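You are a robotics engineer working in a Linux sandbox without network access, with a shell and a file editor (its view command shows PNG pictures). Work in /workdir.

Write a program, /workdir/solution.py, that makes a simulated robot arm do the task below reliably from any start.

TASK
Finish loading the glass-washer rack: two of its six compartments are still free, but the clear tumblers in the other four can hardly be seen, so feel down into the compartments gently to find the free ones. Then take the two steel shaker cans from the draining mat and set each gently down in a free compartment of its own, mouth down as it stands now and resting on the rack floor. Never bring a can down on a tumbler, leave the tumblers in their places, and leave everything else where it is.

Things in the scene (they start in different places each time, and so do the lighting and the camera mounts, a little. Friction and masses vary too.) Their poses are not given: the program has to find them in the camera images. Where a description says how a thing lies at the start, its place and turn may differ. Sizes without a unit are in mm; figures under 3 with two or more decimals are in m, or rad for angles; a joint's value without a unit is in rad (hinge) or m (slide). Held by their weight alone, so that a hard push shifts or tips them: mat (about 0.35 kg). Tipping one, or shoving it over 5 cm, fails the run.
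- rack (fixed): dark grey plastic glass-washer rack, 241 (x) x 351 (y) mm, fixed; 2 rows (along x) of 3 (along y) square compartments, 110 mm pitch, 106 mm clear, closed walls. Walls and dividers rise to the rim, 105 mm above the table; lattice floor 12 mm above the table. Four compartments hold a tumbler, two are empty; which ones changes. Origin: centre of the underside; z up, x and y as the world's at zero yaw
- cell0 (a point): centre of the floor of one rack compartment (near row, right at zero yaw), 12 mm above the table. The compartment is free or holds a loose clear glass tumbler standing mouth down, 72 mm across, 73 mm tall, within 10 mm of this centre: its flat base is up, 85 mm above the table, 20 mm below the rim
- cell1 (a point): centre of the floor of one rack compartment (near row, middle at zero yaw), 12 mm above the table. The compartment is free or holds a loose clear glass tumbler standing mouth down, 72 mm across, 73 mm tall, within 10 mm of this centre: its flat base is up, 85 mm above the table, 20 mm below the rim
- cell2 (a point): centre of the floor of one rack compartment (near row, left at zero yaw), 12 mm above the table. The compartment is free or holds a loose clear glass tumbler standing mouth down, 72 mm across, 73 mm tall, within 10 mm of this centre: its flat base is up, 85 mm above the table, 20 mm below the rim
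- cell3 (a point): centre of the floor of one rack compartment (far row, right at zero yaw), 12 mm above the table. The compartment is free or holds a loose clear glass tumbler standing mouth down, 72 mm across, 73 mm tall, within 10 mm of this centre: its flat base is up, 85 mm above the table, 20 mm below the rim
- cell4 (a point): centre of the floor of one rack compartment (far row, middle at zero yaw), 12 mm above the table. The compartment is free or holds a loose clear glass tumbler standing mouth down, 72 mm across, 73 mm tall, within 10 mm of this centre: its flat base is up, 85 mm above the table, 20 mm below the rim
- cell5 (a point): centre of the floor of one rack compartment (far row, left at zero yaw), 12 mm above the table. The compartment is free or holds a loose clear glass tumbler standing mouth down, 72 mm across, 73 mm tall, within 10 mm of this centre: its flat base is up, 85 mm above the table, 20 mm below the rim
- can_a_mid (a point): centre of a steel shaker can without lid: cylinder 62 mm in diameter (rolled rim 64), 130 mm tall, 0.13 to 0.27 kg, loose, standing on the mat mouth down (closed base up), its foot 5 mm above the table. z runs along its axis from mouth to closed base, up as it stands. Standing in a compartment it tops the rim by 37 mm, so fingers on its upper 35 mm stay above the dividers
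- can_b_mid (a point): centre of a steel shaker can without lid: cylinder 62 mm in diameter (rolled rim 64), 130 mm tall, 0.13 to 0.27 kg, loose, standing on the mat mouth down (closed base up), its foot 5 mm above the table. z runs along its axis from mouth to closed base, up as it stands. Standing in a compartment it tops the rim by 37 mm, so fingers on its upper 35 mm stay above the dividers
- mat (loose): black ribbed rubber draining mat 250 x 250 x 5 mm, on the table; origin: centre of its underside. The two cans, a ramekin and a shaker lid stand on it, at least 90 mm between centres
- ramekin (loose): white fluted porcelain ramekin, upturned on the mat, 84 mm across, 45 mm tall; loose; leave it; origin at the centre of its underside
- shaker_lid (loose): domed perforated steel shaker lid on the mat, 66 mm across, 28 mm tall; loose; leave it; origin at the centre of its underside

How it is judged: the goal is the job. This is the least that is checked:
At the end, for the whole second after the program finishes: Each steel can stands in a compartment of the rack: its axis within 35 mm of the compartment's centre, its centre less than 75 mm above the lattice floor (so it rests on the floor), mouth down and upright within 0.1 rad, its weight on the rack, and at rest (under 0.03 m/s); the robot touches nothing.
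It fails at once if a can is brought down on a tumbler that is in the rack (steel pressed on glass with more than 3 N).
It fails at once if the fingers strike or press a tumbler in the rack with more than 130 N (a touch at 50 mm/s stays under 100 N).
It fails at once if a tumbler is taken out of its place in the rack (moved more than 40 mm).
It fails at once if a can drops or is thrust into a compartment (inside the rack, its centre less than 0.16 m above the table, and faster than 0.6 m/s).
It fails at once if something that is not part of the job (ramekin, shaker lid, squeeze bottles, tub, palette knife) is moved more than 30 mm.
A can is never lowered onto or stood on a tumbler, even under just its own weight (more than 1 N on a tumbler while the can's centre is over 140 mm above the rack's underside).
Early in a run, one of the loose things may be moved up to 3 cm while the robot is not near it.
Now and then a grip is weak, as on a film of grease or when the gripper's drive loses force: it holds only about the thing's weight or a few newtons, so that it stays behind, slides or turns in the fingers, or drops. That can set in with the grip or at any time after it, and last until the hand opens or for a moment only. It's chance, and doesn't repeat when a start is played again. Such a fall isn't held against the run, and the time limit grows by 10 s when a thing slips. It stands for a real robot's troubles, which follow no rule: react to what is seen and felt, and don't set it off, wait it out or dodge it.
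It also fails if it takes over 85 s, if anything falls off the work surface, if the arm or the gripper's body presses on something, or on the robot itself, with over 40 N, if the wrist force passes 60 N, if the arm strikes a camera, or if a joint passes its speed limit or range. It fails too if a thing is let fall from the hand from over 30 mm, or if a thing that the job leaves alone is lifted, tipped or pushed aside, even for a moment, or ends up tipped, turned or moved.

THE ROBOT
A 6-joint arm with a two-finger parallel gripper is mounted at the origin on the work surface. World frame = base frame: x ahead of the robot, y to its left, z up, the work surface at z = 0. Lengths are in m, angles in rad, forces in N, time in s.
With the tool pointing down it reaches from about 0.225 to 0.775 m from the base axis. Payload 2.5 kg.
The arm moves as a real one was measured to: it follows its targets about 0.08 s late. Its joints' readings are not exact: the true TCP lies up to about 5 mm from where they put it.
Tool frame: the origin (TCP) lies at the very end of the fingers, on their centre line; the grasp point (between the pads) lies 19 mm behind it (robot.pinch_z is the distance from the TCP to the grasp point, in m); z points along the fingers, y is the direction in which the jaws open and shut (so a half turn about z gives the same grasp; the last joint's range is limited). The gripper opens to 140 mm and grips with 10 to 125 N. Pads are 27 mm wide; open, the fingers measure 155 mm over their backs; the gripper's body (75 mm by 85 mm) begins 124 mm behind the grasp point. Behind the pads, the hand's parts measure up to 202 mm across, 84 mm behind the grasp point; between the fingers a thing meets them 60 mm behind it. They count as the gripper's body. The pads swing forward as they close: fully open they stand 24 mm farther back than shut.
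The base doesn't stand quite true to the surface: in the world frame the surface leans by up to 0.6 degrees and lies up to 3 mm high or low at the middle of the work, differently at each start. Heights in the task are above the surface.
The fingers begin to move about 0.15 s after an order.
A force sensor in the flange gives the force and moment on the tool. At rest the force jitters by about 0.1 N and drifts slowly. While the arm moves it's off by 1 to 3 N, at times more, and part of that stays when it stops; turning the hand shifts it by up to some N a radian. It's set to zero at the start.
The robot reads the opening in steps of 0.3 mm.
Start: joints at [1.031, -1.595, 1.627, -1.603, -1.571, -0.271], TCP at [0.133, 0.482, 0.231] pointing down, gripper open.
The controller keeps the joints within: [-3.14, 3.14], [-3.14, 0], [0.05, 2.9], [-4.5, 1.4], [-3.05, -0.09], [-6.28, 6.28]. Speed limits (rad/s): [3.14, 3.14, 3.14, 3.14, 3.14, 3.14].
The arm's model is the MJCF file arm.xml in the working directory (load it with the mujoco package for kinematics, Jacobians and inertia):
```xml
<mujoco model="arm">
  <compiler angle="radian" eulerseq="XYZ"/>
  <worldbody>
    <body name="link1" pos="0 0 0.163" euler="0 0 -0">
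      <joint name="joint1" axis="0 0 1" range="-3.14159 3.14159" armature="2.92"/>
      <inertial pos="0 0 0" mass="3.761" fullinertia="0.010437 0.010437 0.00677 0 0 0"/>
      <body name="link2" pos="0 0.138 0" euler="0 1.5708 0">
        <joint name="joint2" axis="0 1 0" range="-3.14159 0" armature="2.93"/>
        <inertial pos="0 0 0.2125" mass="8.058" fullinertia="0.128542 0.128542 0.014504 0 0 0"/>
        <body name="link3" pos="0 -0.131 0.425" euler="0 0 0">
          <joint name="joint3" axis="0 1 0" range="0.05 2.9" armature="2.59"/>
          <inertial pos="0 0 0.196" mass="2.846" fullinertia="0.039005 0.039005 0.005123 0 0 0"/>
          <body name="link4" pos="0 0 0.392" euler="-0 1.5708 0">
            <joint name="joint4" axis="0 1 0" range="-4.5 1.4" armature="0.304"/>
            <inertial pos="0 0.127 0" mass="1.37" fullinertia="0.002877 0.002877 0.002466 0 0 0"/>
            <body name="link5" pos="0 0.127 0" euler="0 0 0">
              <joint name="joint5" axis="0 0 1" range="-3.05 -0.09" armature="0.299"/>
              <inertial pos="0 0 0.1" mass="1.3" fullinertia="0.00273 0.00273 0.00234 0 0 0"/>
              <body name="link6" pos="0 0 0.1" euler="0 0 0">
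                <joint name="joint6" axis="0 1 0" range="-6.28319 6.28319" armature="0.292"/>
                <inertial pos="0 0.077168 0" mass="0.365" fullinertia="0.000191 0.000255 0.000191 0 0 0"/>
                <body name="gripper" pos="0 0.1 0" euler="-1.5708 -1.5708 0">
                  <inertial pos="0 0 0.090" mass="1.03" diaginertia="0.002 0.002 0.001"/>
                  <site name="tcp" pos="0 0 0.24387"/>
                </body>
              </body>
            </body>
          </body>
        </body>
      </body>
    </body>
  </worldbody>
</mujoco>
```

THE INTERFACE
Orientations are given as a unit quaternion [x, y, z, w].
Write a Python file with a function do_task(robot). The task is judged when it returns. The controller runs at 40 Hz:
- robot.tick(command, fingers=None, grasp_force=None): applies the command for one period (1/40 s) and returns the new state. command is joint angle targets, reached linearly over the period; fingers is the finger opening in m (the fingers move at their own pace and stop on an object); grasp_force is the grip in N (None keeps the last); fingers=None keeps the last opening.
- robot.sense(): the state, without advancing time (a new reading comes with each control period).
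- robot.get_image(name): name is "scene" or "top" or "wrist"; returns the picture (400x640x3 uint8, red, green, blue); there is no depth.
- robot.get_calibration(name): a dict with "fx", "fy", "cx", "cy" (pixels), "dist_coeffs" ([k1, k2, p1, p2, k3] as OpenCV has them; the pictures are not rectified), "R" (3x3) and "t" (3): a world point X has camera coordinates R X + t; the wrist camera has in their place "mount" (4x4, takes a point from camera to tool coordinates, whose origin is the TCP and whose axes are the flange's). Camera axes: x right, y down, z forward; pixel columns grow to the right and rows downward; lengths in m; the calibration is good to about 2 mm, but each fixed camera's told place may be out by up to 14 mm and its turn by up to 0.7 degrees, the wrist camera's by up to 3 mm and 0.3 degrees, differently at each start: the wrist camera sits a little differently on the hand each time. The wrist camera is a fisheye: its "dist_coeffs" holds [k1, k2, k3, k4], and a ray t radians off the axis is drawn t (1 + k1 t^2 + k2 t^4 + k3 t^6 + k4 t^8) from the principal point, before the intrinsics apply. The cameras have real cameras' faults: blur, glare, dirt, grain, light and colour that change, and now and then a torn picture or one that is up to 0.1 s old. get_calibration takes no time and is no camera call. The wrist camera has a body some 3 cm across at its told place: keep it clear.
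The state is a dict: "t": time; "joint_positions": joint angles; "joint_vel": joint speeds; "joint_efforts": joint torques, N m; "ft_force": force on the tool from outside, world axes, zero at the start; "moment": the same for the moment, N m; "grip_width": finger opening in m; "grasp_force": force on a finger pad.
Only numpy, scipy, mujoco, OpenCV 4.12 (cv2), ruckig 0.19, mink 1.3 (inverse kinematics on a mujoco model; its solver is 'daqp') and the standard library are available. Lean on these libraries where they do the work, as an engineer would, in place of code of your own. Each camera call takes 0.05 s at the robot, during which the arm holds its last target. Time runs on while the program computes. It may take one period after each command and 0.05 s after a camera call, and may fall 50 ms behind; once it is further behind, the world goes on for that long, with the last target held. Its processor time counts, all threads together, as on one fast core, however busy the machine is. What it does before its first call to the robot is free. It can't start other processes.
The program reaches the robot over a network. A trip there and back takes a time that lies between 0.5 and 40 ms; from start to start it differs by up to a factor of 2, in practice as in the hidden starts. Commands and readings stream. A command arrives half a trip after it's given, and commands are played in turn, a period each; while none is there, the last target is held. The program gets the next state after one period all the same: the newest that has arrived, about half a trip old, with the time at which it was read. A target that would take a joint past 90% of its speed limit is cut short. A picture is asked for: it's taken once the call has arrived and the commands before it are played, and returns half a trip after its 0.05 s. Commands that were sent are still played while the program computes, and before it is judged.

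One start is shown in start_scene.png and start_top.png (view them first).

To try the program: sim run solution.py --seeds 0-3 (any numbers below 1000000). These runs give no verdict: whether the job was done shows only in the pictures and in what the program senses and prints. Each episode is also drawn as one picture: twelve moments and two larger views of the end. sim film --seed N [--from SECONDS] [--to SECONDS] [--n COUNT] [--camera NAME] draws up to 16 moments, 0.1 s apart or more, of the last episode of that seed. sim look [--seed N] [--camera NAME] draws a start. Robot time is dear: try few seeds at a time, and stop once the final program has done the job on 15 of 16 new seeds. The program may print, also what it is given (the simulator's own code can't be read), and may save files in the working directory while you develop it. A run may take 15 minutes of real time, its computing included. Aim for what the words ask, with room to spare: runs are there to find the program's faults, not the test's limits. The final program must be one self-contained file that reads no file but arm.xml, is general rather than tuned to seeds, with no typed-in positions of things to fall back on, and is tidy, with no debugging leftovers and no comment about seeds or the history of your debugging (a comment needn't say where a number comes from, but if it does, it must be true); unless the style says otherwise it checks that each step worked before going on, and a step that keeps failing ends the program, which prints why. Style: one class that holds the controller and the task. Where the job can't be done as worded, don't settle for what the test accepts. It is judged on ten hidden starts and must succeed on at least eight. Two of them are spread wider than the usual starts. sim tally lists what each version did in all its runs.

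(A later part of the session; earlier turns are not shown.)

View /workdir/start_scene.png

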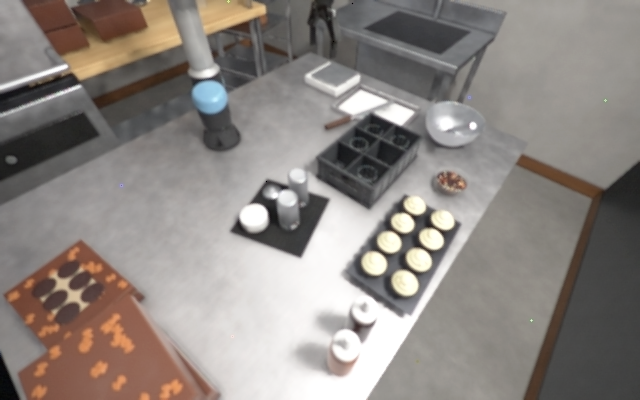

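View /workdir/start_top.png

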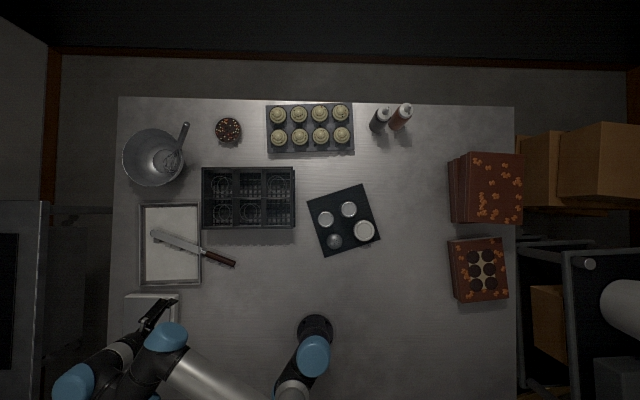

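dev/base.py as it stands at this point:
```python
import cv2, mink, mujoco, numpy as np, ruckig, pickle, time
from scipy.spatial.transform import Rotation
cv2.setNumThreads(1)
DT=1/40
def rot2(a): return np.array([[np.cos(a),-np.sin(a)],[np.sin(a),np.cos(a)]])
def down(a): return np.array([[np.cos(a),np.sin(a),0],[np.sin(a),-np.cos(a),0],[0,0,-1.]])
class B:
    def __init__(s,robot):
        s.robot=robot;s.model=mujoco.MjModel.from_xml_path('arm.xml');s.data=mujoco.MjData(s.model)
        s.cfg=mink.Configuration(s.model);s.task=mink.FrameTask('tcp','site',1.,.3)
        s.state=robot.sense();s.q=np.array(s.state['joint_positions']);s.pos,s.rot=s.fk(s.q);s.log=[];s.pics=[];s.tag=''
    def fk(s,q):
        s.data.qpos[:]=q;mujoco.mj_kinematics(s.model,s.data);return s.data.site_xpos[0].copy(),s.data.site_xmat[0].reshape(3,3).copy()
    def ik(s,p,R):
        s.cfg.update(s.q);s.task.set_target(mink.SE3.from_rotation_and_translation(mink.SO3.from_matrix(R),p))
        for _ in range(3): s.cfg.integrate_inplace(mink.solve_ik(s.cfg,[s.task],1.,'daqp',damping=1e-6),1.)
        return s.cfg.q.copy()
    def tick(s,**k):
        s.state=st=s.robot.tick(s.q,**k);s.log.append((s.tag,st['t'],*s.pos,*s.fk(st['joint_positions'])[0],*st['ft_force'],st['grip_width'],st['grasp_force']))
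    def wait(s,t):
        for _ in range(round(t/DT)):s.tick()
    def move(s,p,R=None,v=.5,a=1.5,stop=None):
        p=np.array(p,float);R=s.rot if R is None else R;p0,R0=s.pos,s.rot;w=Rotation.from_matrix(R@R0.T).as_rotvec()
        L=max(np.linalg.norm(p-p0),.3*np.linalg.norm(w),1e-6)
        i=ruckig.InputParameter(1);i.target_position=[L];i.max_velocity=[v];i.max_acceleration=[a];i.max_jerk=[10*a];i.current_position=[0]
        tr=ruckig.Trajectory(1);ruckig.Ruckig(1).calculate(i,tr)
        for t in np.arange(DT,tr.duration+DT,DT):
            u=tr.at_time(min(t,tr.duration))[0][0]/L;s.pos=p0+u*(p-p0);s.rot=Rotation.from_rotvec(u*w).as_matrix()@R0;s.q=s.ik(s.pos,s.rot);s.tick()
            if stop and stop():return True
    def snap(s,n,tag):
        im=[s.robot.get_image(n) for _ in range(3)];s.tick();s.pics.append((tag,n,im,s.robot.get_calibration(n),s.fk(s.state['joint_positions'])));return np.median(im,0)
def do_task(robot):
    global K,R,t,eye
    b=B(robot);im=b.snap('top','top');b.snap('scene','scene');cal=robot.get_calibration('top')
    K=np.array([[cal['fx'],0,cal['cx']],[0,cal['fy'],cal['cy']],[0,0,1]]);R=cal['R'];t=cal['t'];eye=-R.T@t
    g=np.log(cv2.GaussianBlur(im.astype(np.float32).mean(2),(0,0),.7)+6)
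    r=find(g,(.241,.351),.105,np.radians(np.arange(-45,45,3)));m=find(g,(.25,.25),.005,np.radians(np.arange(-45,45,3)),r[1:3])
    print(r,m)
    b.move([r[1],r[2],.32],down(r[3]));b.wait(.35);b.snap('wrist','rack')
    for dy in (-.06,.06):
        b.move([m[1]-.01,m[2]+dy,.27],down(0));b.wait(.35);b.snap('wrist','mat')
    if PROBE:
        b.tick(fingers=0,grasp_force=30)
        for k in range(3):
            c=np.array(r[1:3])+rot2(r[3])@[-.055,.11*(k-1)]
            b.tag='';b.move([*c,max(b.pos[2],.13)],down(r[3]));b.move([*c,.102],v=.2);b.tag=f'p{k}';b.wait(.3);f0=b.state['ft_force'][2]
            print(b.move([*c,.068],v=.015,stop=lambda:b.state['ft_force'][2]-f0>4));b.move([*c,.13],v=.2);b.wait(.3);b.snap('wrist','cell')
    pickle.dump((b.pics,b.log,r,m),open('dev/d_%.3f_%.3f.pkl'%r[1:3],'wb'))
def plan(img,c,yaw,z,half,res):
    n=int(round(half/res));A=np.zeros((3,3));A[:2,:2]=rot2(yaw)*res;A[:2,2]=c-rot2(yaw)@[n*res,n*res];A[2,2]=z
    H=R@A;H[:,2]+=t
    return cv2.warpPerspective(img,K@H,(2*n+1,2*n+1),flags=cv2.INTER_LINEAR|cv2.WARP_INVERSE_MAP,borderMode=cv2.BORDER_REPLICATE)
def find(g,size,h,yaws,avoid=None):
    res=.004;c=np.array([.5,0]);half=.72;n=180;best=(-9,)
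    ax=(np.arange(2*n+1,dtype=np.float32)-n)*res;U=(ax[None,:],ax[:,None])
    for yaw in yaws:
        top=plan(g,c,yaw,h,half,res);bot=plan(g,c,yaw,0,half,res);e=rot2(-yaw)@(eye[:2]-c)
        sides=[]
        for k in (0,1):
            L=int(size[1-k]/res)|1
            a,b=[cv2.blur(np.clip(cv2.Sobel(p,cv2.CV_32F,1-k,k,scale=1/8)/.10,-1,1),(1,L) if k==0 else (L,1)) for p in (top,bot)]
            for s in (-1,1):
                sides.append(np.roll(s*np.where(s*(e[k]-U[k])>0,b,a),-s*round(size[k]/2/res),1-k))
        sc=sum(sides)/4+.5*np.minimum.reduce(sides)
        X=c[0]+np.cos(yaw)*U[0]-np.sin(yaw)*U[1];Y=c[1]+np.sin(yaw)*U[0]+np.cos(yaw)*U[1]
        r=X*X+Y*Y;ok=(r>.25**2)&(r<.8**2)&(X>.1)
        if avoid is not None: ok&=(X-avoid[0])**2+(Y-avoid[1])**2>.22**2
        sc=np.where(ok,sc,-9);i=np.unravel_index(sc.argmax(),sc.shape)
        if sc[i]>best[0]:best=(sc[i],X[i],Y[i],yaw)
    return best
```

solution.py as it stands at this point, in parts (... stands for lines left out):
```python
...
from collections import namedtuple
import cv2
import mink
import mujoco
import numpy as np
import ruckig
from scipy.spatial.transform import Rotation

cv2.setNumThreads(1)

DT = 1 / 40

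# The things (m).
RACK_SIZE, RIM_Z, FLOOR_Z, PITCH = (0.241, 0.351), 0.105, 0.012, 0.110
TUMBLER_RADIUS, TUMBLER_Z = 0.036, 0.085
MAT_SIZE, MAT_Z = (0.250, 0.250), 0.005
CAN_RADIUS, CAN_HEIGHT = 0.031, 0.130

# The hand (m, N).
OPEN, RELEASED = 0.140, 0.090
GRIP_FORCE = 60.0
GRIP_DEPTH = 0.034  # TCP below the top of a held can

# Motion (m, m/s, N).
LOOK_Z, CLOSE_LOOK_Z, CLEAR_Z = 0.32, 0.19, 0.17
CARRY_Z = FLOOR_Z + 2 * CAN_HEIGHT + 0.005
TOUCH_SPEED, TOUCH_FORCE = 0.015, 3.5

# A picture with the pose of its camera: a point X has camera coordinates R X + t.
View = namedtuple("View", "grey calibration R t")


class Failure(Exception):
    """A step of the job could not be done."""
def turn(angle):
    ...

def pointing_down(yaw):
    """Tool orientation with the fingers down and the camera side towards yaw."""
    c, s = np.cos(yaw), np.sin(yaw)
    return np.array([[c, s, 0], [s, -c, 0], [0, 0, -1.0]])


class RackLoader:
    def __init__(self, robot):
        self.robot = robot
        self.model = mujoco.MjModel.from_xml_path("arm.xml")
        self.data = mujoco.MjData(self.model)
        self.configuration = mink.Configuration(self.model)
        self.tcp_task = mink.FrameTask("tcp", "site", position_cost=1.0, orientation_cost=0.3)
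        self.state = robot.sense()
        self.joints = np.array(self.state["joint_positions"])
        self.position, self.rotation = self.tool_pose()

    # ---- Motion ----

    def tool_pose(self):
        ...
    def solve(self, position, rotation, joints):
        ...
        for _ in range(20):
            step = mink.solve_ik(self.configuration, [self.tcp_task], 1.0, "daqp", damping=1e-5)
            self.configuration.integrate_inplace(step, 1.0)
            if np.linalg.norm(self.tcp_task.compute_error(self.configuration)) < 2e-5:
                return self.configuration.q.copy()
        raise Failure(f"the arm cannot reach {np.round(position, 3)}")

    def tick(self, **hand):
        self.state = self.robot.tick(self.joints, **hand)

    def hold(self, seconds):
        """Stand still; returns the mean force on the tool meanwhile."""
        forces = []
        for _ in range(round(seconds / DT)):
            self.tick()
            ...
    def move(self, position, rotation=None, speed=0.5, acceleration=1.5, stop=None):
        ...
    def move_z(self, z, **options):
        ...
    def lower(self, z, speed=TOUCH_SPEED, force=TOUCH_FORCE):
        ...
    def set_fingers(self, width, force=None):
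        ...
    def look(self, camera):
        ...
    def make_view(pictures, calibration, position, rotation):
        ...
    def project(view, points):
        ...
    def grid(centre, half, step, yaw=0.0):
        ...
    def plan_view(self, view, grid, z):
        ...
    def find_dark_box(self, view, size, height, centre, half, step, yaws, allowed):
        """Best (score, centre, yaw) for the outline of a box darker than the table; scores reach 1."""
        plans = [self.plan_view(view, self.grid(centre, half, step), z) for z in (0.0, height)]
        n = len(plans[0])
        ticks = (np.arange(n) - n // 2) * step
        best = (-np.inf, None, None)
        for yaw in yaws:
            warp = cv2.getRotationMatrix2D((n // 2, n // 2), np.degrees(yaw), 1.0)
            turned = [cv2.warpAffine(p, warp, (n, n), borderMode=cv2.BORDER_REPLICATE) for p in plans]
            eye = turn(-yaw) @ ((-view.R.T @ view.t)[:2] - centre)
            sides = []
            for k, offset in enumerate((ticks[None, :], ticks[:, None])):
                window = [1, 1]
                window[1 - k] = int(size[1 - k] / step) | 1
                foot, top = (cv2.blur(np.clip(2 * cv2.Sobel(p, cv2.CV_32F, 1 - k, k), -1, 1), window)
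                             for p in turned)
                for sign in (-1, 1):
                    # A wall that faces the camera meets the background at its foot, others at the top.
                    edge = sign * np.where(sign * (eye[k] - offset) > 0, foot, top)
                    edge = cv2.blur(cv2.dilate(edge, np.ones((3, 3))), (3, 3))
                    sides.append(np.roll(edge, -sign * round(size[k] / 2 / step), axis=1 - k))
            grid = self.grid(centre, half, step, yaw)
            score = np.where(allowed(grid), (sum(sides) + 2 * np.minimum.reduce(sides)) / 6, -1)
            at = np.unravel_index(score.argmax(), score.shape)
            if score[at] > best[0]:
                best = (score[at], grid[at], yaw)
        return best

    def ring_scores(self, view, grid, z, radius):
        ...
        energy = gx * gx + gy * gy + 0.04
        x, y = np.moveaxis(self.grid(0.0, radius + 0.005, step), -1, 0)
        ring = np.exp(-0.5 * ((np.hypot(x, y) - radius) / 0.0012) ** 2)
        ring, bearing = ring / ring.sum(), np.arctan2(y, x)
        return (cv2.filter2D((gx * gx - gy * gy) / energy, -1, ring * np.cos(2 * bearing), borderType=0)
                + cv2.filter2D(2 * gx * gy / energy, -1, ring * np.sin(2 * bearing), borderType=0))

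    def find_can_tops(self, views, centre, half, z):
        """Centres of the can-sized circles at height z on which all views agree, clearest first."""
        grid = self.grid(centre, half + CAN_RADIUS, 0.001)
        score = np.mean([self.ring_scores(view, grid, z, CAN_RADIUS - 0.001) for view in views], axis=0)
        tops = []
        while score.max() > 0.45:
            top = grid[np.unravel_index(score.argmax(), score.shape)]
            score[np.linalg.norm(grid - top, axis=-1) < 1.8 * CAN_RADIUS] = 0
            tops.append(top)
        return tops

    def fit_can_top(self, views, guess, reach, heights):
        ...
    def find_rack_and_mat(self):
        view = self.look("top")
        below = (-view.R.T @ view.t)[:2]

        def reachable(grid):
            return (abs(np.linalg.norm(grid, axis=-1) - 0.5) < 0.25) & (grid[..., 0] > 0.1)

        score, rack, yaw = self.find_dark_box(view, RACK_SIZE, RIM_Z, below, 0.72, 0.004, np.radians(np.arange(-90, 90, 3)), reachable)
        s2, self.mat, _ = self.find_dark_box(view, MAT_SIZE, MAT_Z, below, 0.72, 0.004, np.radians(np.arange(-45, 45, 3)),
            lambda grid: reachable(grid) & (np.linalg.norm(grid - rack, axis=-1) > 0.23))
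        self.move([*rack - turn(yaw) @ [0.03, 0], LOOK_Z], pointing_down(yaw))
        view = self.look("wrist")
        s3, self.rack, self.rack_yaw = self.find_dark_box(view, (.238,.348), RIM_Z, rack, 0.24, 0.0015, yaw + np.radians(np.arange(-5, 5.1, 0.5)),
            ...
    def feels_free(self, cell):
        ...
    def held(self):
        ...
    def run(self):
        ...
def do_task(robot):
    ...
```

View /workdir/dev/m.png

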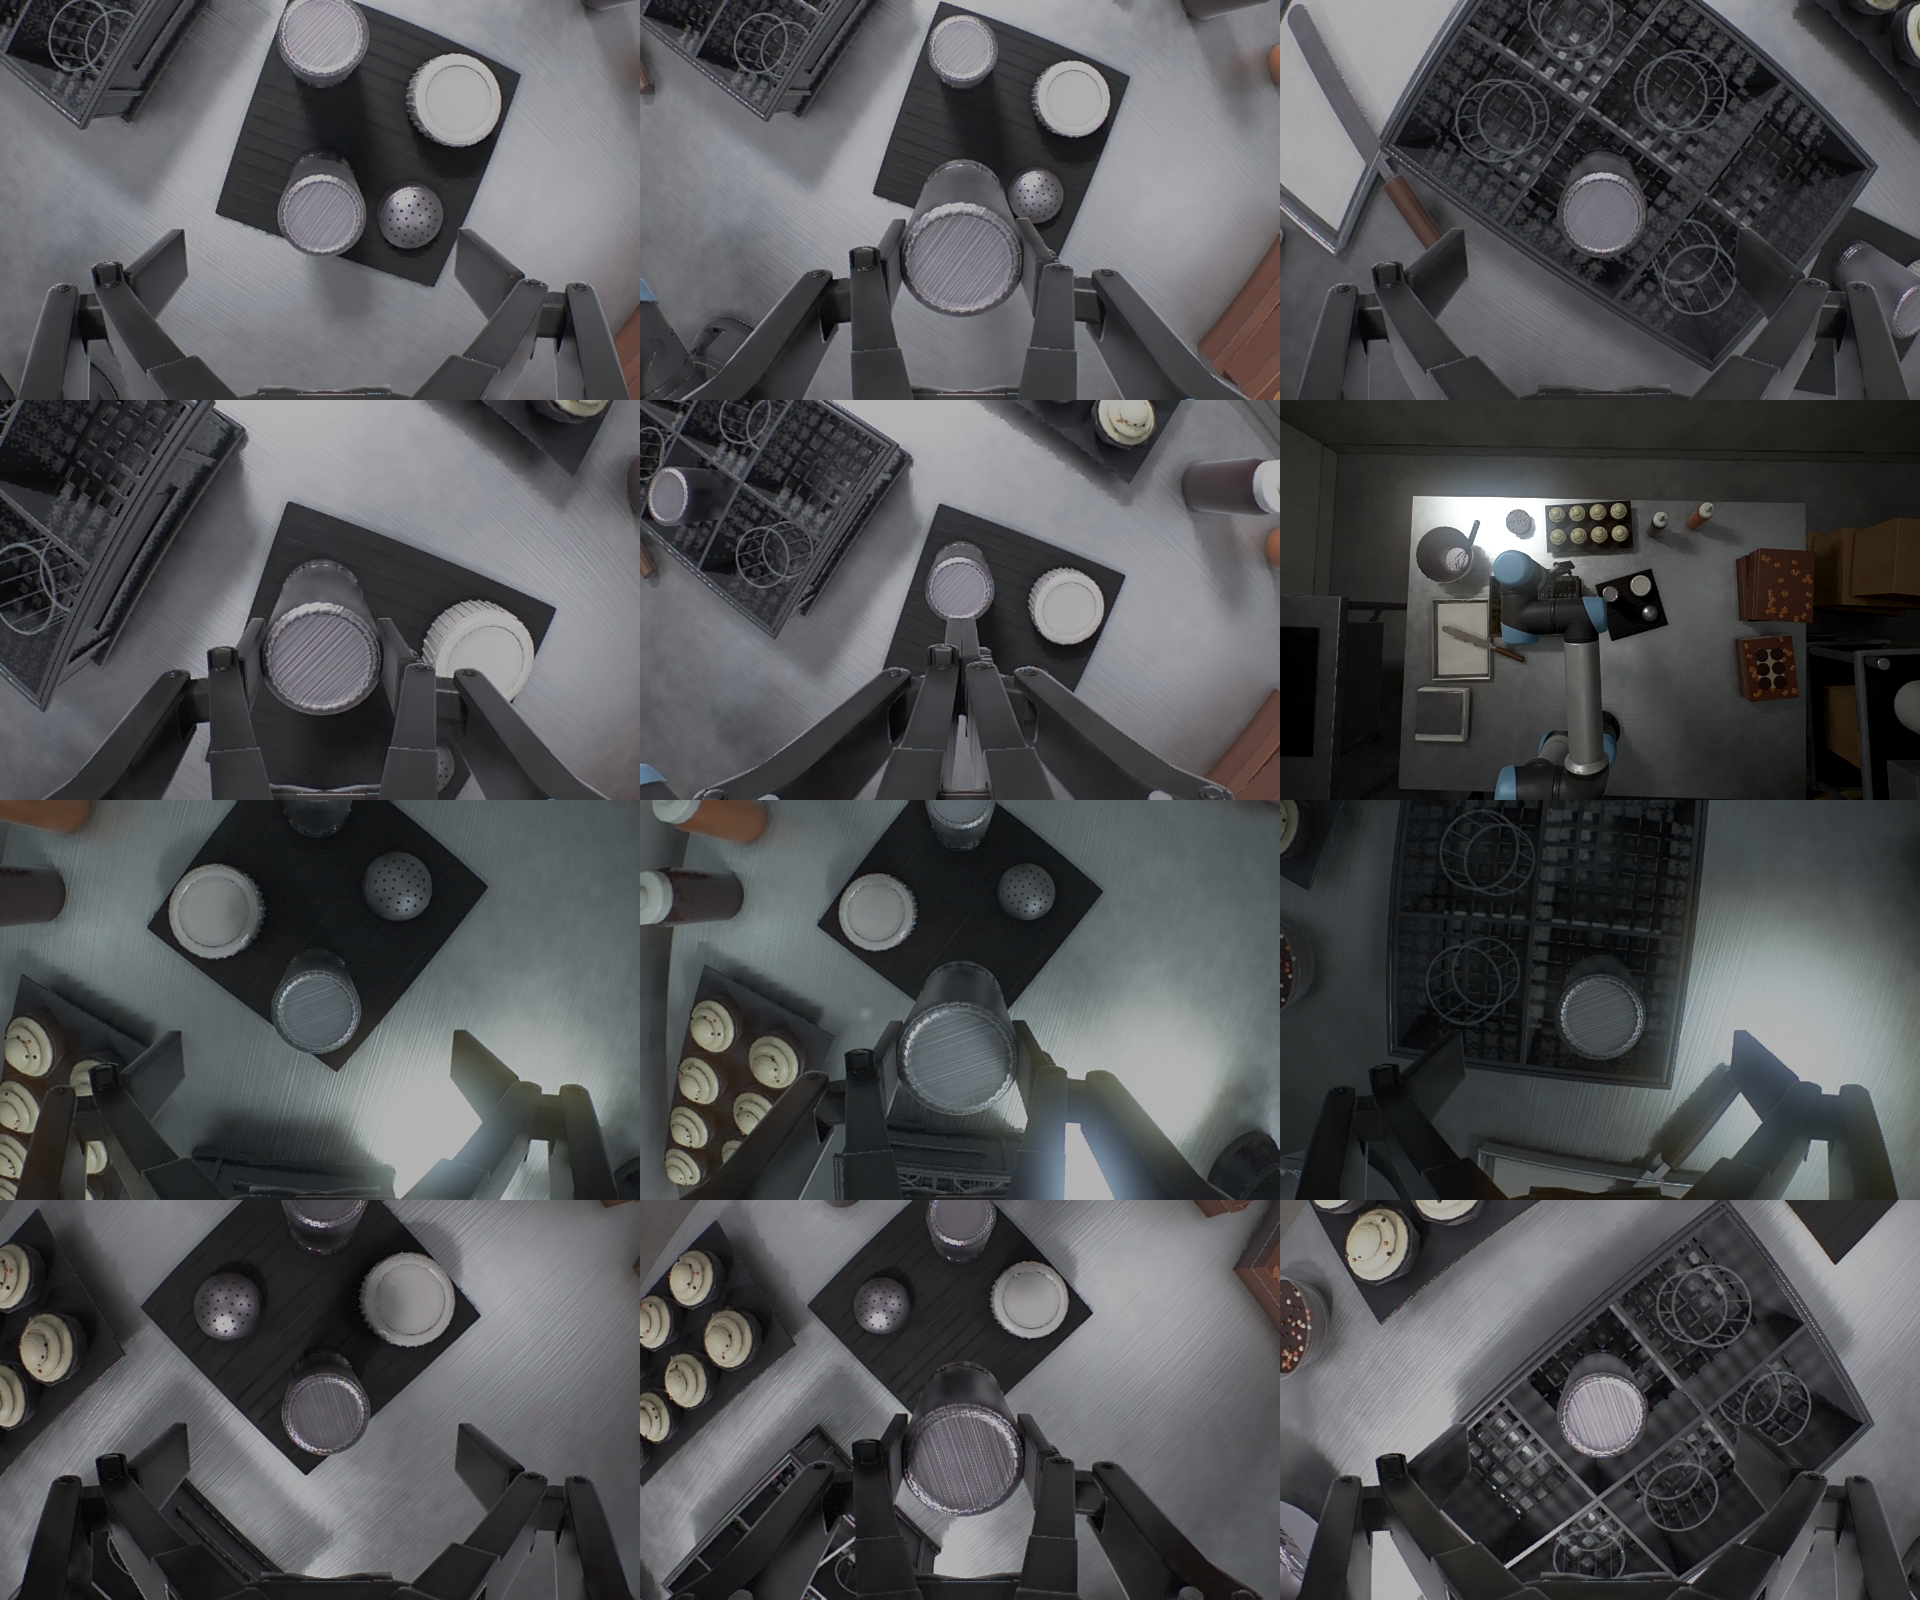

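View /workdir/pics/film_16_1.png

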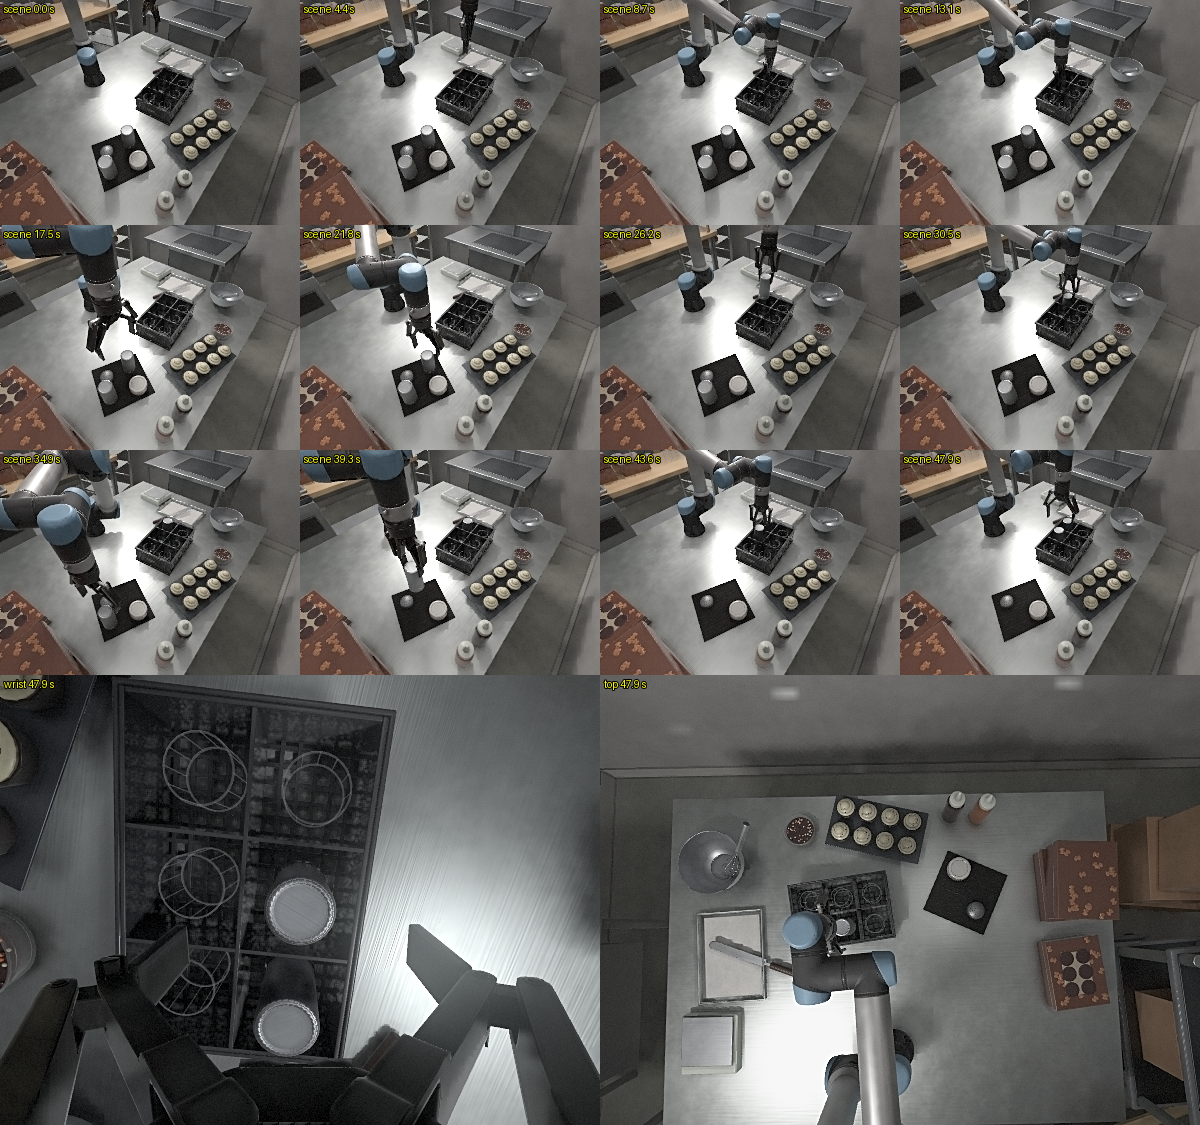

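```bash
cd /workdir; python - <<'E'
s=open('dev/part1.py').read()
s=s[:s.index('    def find_can_tops')]
s=s.replace('''(0.241, 0.351), 0.105''','''(0.238, 0.348), 0.105''').replace('RACK_SIZE, RIM_Z','RIM_SIZE, RIM_Z')
s=s.replace('''OPEN, RELEASED = 0.140, 0.090
GRIP_FORCE = 60.0
''','''OPEN, AROUND_CAN, RELEASED = 0.140, 0.105, 0.085
PROBE_GRIP, GRIP_FORCE, FULL_GRIP = 30.0, 60.0, 125.0
''')
s=s.replace('''LOOK_Z, CLOSE_LOOK_Z, CLEAR_Z = 0.32, 0.19, 0.17
CARRY_Z = FLOOR_Z + 2 * CAN_HEIGHT + 0.005
TOUCH_SPEED, TOUCH_FORCE = 0.015, 3.5
''','''RACK_LOOK_Z, SURVEY_Z = 0.32, 0.28
HOVER = 0.055  # TCP above a can's top for a close look
TOUCH_SPEED, TOUCH_FORCE = 0.015, 3.5

# Least scores (out of 1) at which a thing counts as seen.
BOX_SEEN, CAN_SEEN = 0.6, 0.45
''')
s=s.replace('''        self.position, self.rotation = self.tool_pose()

''','''        self.position, self.rotation = self.tool_pose()
        self.rack = self.rack_yaw = None
        self.grip_failed = False

''',1)
s+='''    def find_can_tops(self, views, centre, reach, heights):
        """Centres of the level, can-sized circles on which the views agree, clearest first."""
        grid = self.grid(centre, reach + CAN_RADIUS + 0.005, 0.001)
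        scores = np.array([np.mean([self.ring_scores(view, grid, z, CAN_RADIUS - 0.001) for view in views], axis=0)
                           for z in heights])
        scores *= np.linalg.norm(grid - centre, axis=-1) <= reach
        tops = []
        while scores.max() > CAN_SEEN:
            level, row, column = np.unravel_index(scores.argmax(), scores.shape)
            tops.append(np.append(grid[row, column], heights[level]))
            scores *= np.linalg.norm(grid - grid[row, column], axis=-1) > 1.8 * CAN_RADIUS
        return tops

    # ---- Finding things ----

    def find_rack_and_mat(self):
        """Rough places from the top camera: (rack centre, rack yaw, mat centre)."""
        def reachable(grid):
            return (abs(np.linalg.norm(grid, axis=-1) - 0.5) < 0.24) & (grid[..., 0] > 0.1)

        for _ in range(3):
            view = self.look("top")
            area = ((-view.R.T @ view.t)[:2], 0.72, 0.004)
            rack_score, rack, yaw = self.find_dark_box(
                view, RIM_SIZE, RIM_Z, *area, np.radians(np.arange(-90, 90, 3)), reachable)
            mat_score, mat, _ = self.find_dark_box(
                view, MAT_SIZE, MAT_Z, *area, np.radians(np.arange(-45, 45, 3)),
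                lambda grid: reachable(grid) & (np.linalg.norm(grid - rack, axis=-1) > 0.23))
            if min(rack_score, mat_score) > BOX_SEEN:
                return rack, yaw, mat
        raise Failure("the top camera does not show the rack and the mat")

    def measure_rack(self, guess, yaw):
        """Fit the rim from close by. Returns the cell centres, the emptiest-looking first."""
        for offset in ([-0.03, 0.0], [-0.06, 0.04], [0.0, -0.04]):
            self.move([*guess + turn(yaw) @ offset, RACK_LOOK_Z], pointing_down(yaw))
            view = self.look("wrist")
            score, self.rack, self.rack_yaw = self.find_dark_box(
                view, RIM_SIZE, RIM_Z, guess, 0.24, 0.0015, yaw + np.radians(np.arange(-5, 5.1, 0.5)),
                lambda grid: np.linalg.norm(grid - guess, axis=-1) < 0.055)
            if score > BOX_SEEN:
                break
        else:
            raise Failure("the wrist camera does not show the rack's rim")

        def tumbler_score(cell):
            grid = self.grid(cell, 0.058, 0.001)
            return sum(self.ring_scores(view, grid, z, TUMBLER_RADIUS - 0.001) for z in (FLOOR_Z, TUMBLER_Z)).max()

        cells = [self.rack + turn(self.rack_yaw) @ [PITCH * x, PITCH * y] for x in (-0.5, 0.5) for y in (-1, 0, 1)]
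        return sorted(cells, key=tumbler_score)

    def feel_for_free_cells(self, cells):
        """A cell is free only if the shut fingers pass well below a tumbler's top untouched."""
        self.tick(fingers=0.0, grasp_force=PROBE_GRIP)
        free = []
        for cell in 2 * cells:
            if any(cell is known for known in free):
                continue
            self.move([*cell, RIM_Z + 0.03], pointing_down(self.rack_yaw))
            if self.state["grip_width"] > 0.005:
                self.set_fingers(0.0)
            if self.state["grip_width"] > 0.005:
                raise Failure("the fingers do not shut")
            self.move_z(RIM_Z - 0.002, speed=0.1)
            if not self.lower(TUMBLER_Z - 0.02):
                free.append(cell)
            self.move_z(RIM_Z + 0.03)
            if len(free) == 2:
                return free
        raise Failure(f"only {len(free)} compartments feel free")

    def survey(self, centre, yaw=0.0):
        """Wrist views of a place from three sides."""
        self.tick(fingers=OPEN)
        self.move_z(max(self.position[2], 0.2))
        views = []
        side = 0.07 if self.position[1] > centre[1] else -0.07
        for offset in ([-0.05, side], [0.02, 0.0], [-0.05, -side]):
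            self.move([*centre + turn(yaw) @ offset, SURVEY_Z], pointing_down(yaw))
            views.append(self.look("wrist"))
        return views

    def standing_cans(self, views, centre, heights):
        """Tops of the upright cans near a place, with their heights triangulated."""
        return [self.find_can_tops(views, top[:2], 0.01, top[2] + np.linspace(-0.008, 0.008, 9))[0]
                for top in self.find_can_tops(views, centre, 0.2, heights)]

    def find_cans_on_mat(self, mat):
        for yaw in (0.0, 0.6, -0.6):
            tops = self.standing_cans(self.survey(mat, yaw), mat, MAT_Z + CAN_HEIGHT + np.array([-0.004, 0.004]))
            if len(tops) >= 2:
                return tops[:2]
        raise Failure("two standing cans are not to be seen on the mat")

    def find_can_again(self, place, other):
        """Top of the can that was last near the place; other is the top of the second can."""
        for yaw in (0.0, 0.6):
            views = self.survey(place, yaw)
            for top in self.standing_cans(views, place, CAN_HEIGHT + np.array([0.0, FLOOR_Z, TUMBLER_Z, RIM_Z])):
                if gap(top, other) > 1.5 * CAN_RADIUS:
                    return top
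        raise Failure("a can left the hand and is not to be seen standing")

    def look_closely(self, top, reach, rotation=None):
        """Hover over the expected top of a can; returns it as seen, or None."""
        self.move(top + [0, 0, HOVER], rotation)
        self.tick(fingers=OPEN)
        for _ in range(2):
            tops = self.find_can_tops([self.look("wrist")], top[:2], reach, [top[2]])
            if tops:
                return tops[0]
        return None

    # ---- Handling a can ----

    def holding(self):
        return abs(self.state["grip_width"] - 2 * CAN_RADIUS) < 0.008

    def grip_weak(self):
        """Whether the pad force has sagged during this grip; when it does, squeeze harder."""
        if not self.grip_failed and (self.state["grasp_force"] < 0.7 * GRIP_FORCE or not self.holding()):
            print(f"The grip gives way at {self.state['t']:.1f} s.")
            self.grip_failed = True
            self.hand_order = {"fingers": 0.0, "grasp_force": FULL_GRIP}
        return self.grip_failed

    def can_lost(self):
        return self.grip_weak() and not self.holding()

    def grip(self, top):
        """Close the fingers on the upper end of a standing can; returns whether they hold it."""
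        self.tick(fingers=AROUND_CAN)
        rest = self.state["ft_force"][2]
        self.move(top + [0, 0, 0.005])
        if self.move_z(top[2] - GRIP_DEPTH, speed=0.05, stop=lambda: self.state["ft_force"][2] - rest > 8):
            return False
        self.grip_failed = False
        self.set_fingers(0.0, GRIP_FORCE)
        return not self.grip_weak()

    def set_down(self, z):
        """Lower the can until it stands, which is expected with the TCP at z; returns whether it does."""
        rest = self.state["ft_force"][2]
        # A can that has slid in the fingers lands early, by the depth of the grip at most.
        if self.move_z(min(self.position[2], z + GRIP_DEPTH + 0.005), speed=0.2, acceleration=1.0,
                       stop=lambda: self.can_lost() or self.state["ft_force"][2] - rest > 10):
            return False
        landed = self.lower(min(self.position[2], z + 0.007), speed=0.02) or self.lower(z - 0.015, speed=0.008)
        return landed and self.holding()

    def enter(self, cell, rim_z):
        """Feel the mouth of a can that may hang askew past the rim, which it meets with the TCP at rim_z."""
        above = self.position[2]
        for offset in (0.0, 0.015, -0.015):
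            self.move([*cell + offset * self.rotation[:2, 0], above], acceleration=0.5)
            if not self.lower(rim_z - 0.012, speed=0.025):
                return
            self.move_z(above, acceleration=0.5)
        raise Failure("the can hangs too far askew to enter its compartment")

    def let_go(self):
        self.set_fingers(RELEASED)
        self.move_z(max(self.position[2], FLOOR_Z + CAN_HEIGHT + HOVER))

    def transfer(self, top, cell, other):
        """Take a can to a cell, as far as the grip allows, and open the hand."""
        # The jaws open across the line to the other can.
        yaw = np.arctan2(*(other - top)[1::-1]) if gap(top, other) < 0.14 else self.rack_yaw
        top = self.look_closely(top, 0.012, pointing_down((yaw + np.pi / 2) % np.pi - np.pi / 2))
        if top is None:
            return
        hang = CAN_HEIGHT - GRIP_DEPTH
        path = np.linspace(top[:2], cell, 50)
        obstacle = other[2] if np.linalg.norm(path - other[:2], axis=1).min() < 0.085 else RIM_Z
        carry_z = max(obstacle + CAN_HEIGHT + 0.008, top[2])
        if not self.grip(top):
            pass
        elif self.move_z(carry_z, speed=0.3, stop=self.grip_weak):
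            if self.holding():
                self.set_down(top[2] - GRIP_DEPTH)
        elif not self.move([*cell, carry_z], acceleration=1.2, stop=self.can_lost):
            seated = self.find_can_tops([self.look("wrist")], cell, 0.02, [carry_z + GRIP_DEPTH])
            if not self.can_lost():
                if self.grip_weak() or not seated or gap(seated[0], cell) > 0.005:
                    self.enter(cell, RIM_Z + hang)
                self.set_down(FLOOR_Z + hang + np.clip(top[2] - MAT_Z - CAN_HEIGHT, -0.006, 0.006))
        self.let_go()

    # ---- The task ----

    def run(self):
        rack, yaw, mat = self.find_rack_and_mat()
        free = self.feel_for_free_cells(self.measure_rack(rack, yaw))
        # The nearer can goes to the farther cell, so that neither has to pass over the other.
        free.sort(key=lambda cell: -gap(cell, mat))
        tops = sorted(self.find_cans_on_mat(mat), key=lambda top: gap(top, self.rack))
        for n in (0, 1):
            for _ in range(4):
                self.transfer(tops[n], free[0], tops[1 - n])
                seen = None
                if gap(self.position, free[0]) < 0.03:
                    seen = self.look_closely(np.append(free[0], FLOOR_Z + CAN_HEIGHT), 0.03)
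                tops[n] = self.find_can_again(self.position[:2], tops[1 - n]) if seen is None else seen
                left = [cell for cell in free if np.linalg.norm(tops[n] - [*cell, FLOOR_Z + CAN_HEIGHT]) > 0.035]
                if len(left) < len(free):
                    free = left
                    break
            else:
                raise Failure("a can is still not in the rack after four tries")
        print("Both cans stand in the rack.")


def do_task(robot):
    try:
        RackLoader(robot).run()
    except Failure as failure:
        print(f"Stopped: {failure}.")
'''
s=s.replace('''class RackLoader:''','''def gap(a, b):
    """Horizontal distance between two points."""
    return np.linalg.norm(a[:2] - b[:2])


class RackLoader:''')
s=s.replace('''    def tick(self, **hand):
        self.state = self.robot.tick(self.joints, **hand)
''','''    def tick(self):
        self.state = self.robot.tick(self.joints, **self.hand_order)
        self.hand_order = {}

    def order_fingers(self, width, force=None):
        """The order goes out with the next command."""
        self.hand_order = {"fingers": width, "grasp_force": force}
''').replace("        self.rack = self.rack_yaw = None","        self.hand_order = {}\n        self.rack = self.rack_yaw = None")
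import re
s=re.sub(r'self\.tick\(fingers=([\w.]+), grasp_force=(\w+)\)',r'self.order_fingers(\1, \2)',s)
s=re.sub(r'self\.tick\(fingers=([\w.]+)\)',r'self.order_fingers(\1)',s)
s=s.replace('self.hand_order = {"fingers": 0.0, "grasp_force": FULL_GRIP}','self.order_fingers(0.0, FULL_GRIP)')
# the allowed region is evaluated once and turned with the pictures
s=s.replace('''        plans = [self.plan_view(view, self.grid(centre, half, step), z) for z in (0.0, height)]
        n = len(plans[0])''','''        grid = self.grid(centre, half, step)
        plans = [self.plan_view(view, grid, z) for z in (0.0, height)]
        mask = allowed(grid).astype(np.uint8)
        n = len(grid)''').replace('''            grid = self.grid(centre, half, step, yaw)
            score = np.where(allowed(grid), (sum(sides) + 2 * np.minimum.reduce(sides)) / 6, -1)
            at = np.unravel_index(score.argmax(), score.shape)
            if score[at] > best[0]:
                best = (score[at], grid[at], yaw)''','''            scores = (sum(sides) + 2 * np.minimum.reduce(sides)) / 6
            _, score, _, at = cv2.minMaxLoc(scores, cv2.warpAffine(mask, warp, (n, n)))
            if score > best[0]:
                best = (score, centre + turn(yaw) @ ticks[list(at)], yaw)''')
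open('solution.py','w').write(s)
w=open('dev/wrap.txt').read().replace("def tick(s,**k):\n        super().tick(**k)","def tick(s):\n        super().tick()")
w+='''    def find_can_tops(s,v,c,r,h):
        t=super().find_can_tops(v,c,r,h)
        if r>.011: print(' %.1f'%s.state['t'],s._who()[:14],[(np.round((x[:2]-c)*1000),round(x[2],3),round(float(np.mean([s.ring_scores(w,s.grid(x[:2],.04,.001),x[2],.03)[40,40] for w in v])),2)) for x in t])
        return t
    def lower(s,z,**k):
        r=super().lower(z,**k)
        if r:print(' %.1f'%s.state['t'],'touch',s._who()[:14],round(s.tool_pose()[0][2]-z,4))
        return r
'''
open('dev/wrap.txt','w').write(w)
E
cat solution.py dev/wrap.txt > dev/w.py; time sim run dev/w.py --seeds 6-13
```

```text
seed 6: ran (43.98 s, 1.11 s of it while the program computed)
  peaks (forces smoothed over 0.04 s; joint_speed as a share of its limit): {'wrist_N': 8.29, 'joint_speed': 0.5}
  printed:
     18.0 standing_cans< [(array([-50.,  40.]), 0.139, 0.76), (array([ 88., -51.]), 0.139, 0.74)]
     19.7 look_closely<t [(array([-2.,  0.]), 0.137, 0.7)]
     24.5 transfer [(array([1., 1.]), 0.277, 0.55)]
     28.6 touch set_down<trans 0.015
     30.2 look_closely [(array([0., 1.]), 0.142, 0.78)]
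     32.2 look_closely<t [(array([ 0., -1.]), 0.141, 0.78)]
     36.8 transfer [(array([1., 1.]), 0.277, 0.51)]
     41.0 touch set_down<trans 0.0143
     42.6 look_closely [(array([-1.,  2.]), 0.142, 0.7)]
    Both cans stand in the rack.
    dev/r_0.505_-0.212.pkl
seed 7: ran (42.36 s, 1.09 s of it while the program computed)
  peaks (forces smoothed over 0.04 s; joint_speed as a share of its limit): {'wrist_N': 7.01, 'joint_speed': 0.54}
  printed:
     17.2 standing_cans< [(array([ 27., -37.]), 0.139, 0.85), (array([-45.,  47.]), 0.139, 0.8)]
     19.1 look_closely<t [(array([1., 1.]), 0.137, 0.77)]
     23.8 transfer [(array([3., 1.]), 0.277, 0.62)]
     27.3 touch set_down<trans 0.0194
     28.9 look_closely [(array([0., 1.]), 0.142, 0.75)]
     30.9 look_closely<t [(array([0., 1.]), 0.139, 0.72)]
     35.5 transfer [(array([1., 2.]), 0.277, 0.57)]
     39.4 touch set_down<trans 0.0169
     41.0 look_closely [(array([0., 0.]), 0.142, 0.72)]
    Both cans stand in the rack.
    dev/r_0.530_0.188.pkl
seed 8: ran (43.27 s, 1.1 s of it while the program computed)
  peaks (forces smoothed over 0.04 s; joint_speed as a share of its limit): {'wrist_N': 8.65, 'joint_speed': 0.46}
  printed:
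     17.7 standing_cans< [(array([ 86., -43.]), 0.139, 0.75), (array([-95.,  36.]), 0.131, 0.67)]
     19.4 look_closely<t [(array([-1.,  1.]), 0.135, 0.77)]
     23.9 transfer [(array([0., 1.]), 0.277, 0.55)]
     28.0 touch set_down<trans 0.0156
     29.6 look_closely [(array([0., 0.]), 0.142, 0.8)]
     31.6 look_closely<t [(array([1., 0.]), 0.131, 0.77)]
     36.2 transfer [(array([-2.,  2.]), 0.277, 0.58)]
     40.3 touch set_down<trans 0.0152
     41.9 look_closely [(array([0., 1.]), 0.142, 0.78)]
    Both cans stand in the rack.
    dev/r_0.550_-0.173.pkl
seed 9: ran (45.21 s, 1.06 s of it while the program computed)
  peaks (forces smoothed over 0.04 s; joint_speed as a share of its limit): {'wrist_N': 7.27, 'joint_speed': 0.33}
  printed:
     17.6 standing_cans< [(array([-54., -53.]), 0.139, 0.81), (array([62., 49.]), 0.139, 0.79)]
     19.3 look_closely<t [(array([-1.,  0.]), 0.137, 0.72)]
     24.3 transfer [(array([1., 0.]), 0.277, 0.52)]
     28.6 touch set_down<trans 0.0136
     30.2 look_closely [(array([1., 0.]), 0.142, 0.69)]
     32.6 look_closely<t [(array([0., 0.]), 0.135, 0.81)]
     37.8 transfer [(array([0., 1.]), 0.277, 0.48)]
     42.2 touch set_down<trans 0.0127
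     43.9 look_closely [(array([1., 0.]), 0.142, 0.68)]
    Both cans stand in the rack.
    dev/r_0.566_0.233.pkl
seed 10: ran (43.02 s, 1.07 s of it while the program computed)
  peaks (forces smoothed over 0.04 s; joint_speed as a share of its limit): {'wrist_N': 8.64, 'joint_speed': 0.48}
  printed:
     17.5 standing_cans< [(array([55., 51.]), 0.139, 0.78), (array([-77.,  79.]), 0.131, 0.7)]
     19.1 look_closely<t [(array([-1.,  0.]), 0.137, 0.81)]
     23.7 transfer [(array([1., 3.]), 0.277, 0.56)]
     27.9 touch set_down<trans 0.0139
     29.5 look_closely [(array([1., 1.]), 0.142, 0.67)]
     31.4 look_closely<t [(array([ 0., -1.]), 0.133, 0.73)]
     35.8 transfer [(array([0., 4.]), 0.277, 0.59)]
     40.0 touch set_down<trans 0.0138
     41.7 look_closely [(array([2., 1.]), 0.142, 0.73)]
    Both cans stand in the rack.
    dev/r_0.541_-0.223.pkl
seed 11: ran (43.88 s, 1.08 s of it while the program computed)
  peaks (forces smoothed over 0.04 s; joint_speed as a share of its limit): {'wrist_N': 7.61, 'joint_speed': 0.61}
  printed:
     18.0 standing_cans< [(array([68., 37.]), 0.131, 0.89), (array([-28.,  51.]), 0.131, 0.83)]
     19.5 look_closely<t [(array([-1.,  1.]), 0.129, 0.79)]
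     24.5 transfer [(array([ 0., -1.]), 0.277, 0.65)]
     28.3 touch set_down<trans 0.0175
     29.9 look_closely [(array([2., 0.]), 0.142, 0.76)]
     32.1 look_closely<t [(array([-1.,  1.]), 0.133, 0.84)]
     36.8 transfer [(array([1., 0.]), 0.277, 0.54)]
     40.9 touch set_down<trans 0.0158
     42.5 look_closely [(array([1., 0.]), 0.142, 0.73)]
    Both cans stand in the rack.
    dev/r_0.425_-0.309.pkl
seed 12: ran (43.48 s, 1.12 s of it while the program computed)
  peaks (forces smoothed over 0.04 s; joint_speed as a share of its limit): {'wrist_N': 7.94, 'joint_speed': 0.39}
  printed:
     17.4 standing_cans< [(array([ 64., -30.]), 0.139, 0.85), (array([-46., -78.]), 0.139, 0.74)]
     18.9 look_closely<t [(array([-1.,  0.]), 0.141, 0.76)]
     23.7 transfer [(array([0., 1.]), 0.277, 0.53)]
     27.9 touch set_down<trans 0.0137
     29.5 look_closely [(array([0., 0.]), 0.142, 0.75)]
     31.6 look_closely<t [(array([0., 0.]), 0.137, 0.76)]
     36.2 transfer [(array([0., 1.]), 0.277, 0.66)]
     40.5 touch set_down<trans 0.0133
     42.1 look_closely [(array([0., 1.]), 0.142, 0.79)]
    Both cans stand in the rack.
    dev/r_0.467_0.257.pkl
seed 13: ran (42.66 s, 1.0 s of it while the program computed)
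  peaks (forces smoothed over 0.04 s; joint_speed as a share of its limit): {'wrist_N': 9.17, 'joint_speed': 0.38}
  printed:
     17.1 standing_cans< [(array([-40., -44.]), 0.139, 0.87), (array([74., 34.]), 0.139, 0.82)]
     18.8 look_closely<t [(array([-1.,  1.]), 0.137, 0.84)]
     23.6 transfer [(array([0., 3.]), 0.277, 0.48)]
     27.4 touch set_down<trans 0.0173
     29.0 look_closely [(array([ 1., -1.]), 0.142, 0.79)]
     31.2 look_closely<t [(array([-1.,  0.]), 0.135, 0.83)]
     35.7 transfer [(array([0., 0.]), 0.277, 0.51)]
     39.7 touch set_down<trans 0.0158
     41.3 look_closely [(array([ 1., -1.]), 0.142, 0.76)]
    Both cans stand in the rack.
    dev/r_0.490_0.208.pkl
seed 6 drawn, picture: /workdir/pics/film_24_6.png
seed 7 drawn, picture: /workdir/pics/film_24_7.png
seed 8 drawn, picture: /workdir/pics/film_24_8.png
seed 9 drawn, picture: /workdir/pics/film_24_9.png
seed 10 drawn, picture: /workdir/pics/film_24_10.png
seed 11 drawn, picture: /workdir/pics/film_24_11.png
seed 12 drawn, picture: /workdir/pics/film_24_12.png
seed 13 drawn, picture: /workdir/pics/film_24_13.png
8 run

real	2m6.692s
user	0m0.020s
sys	0m0.012s
```

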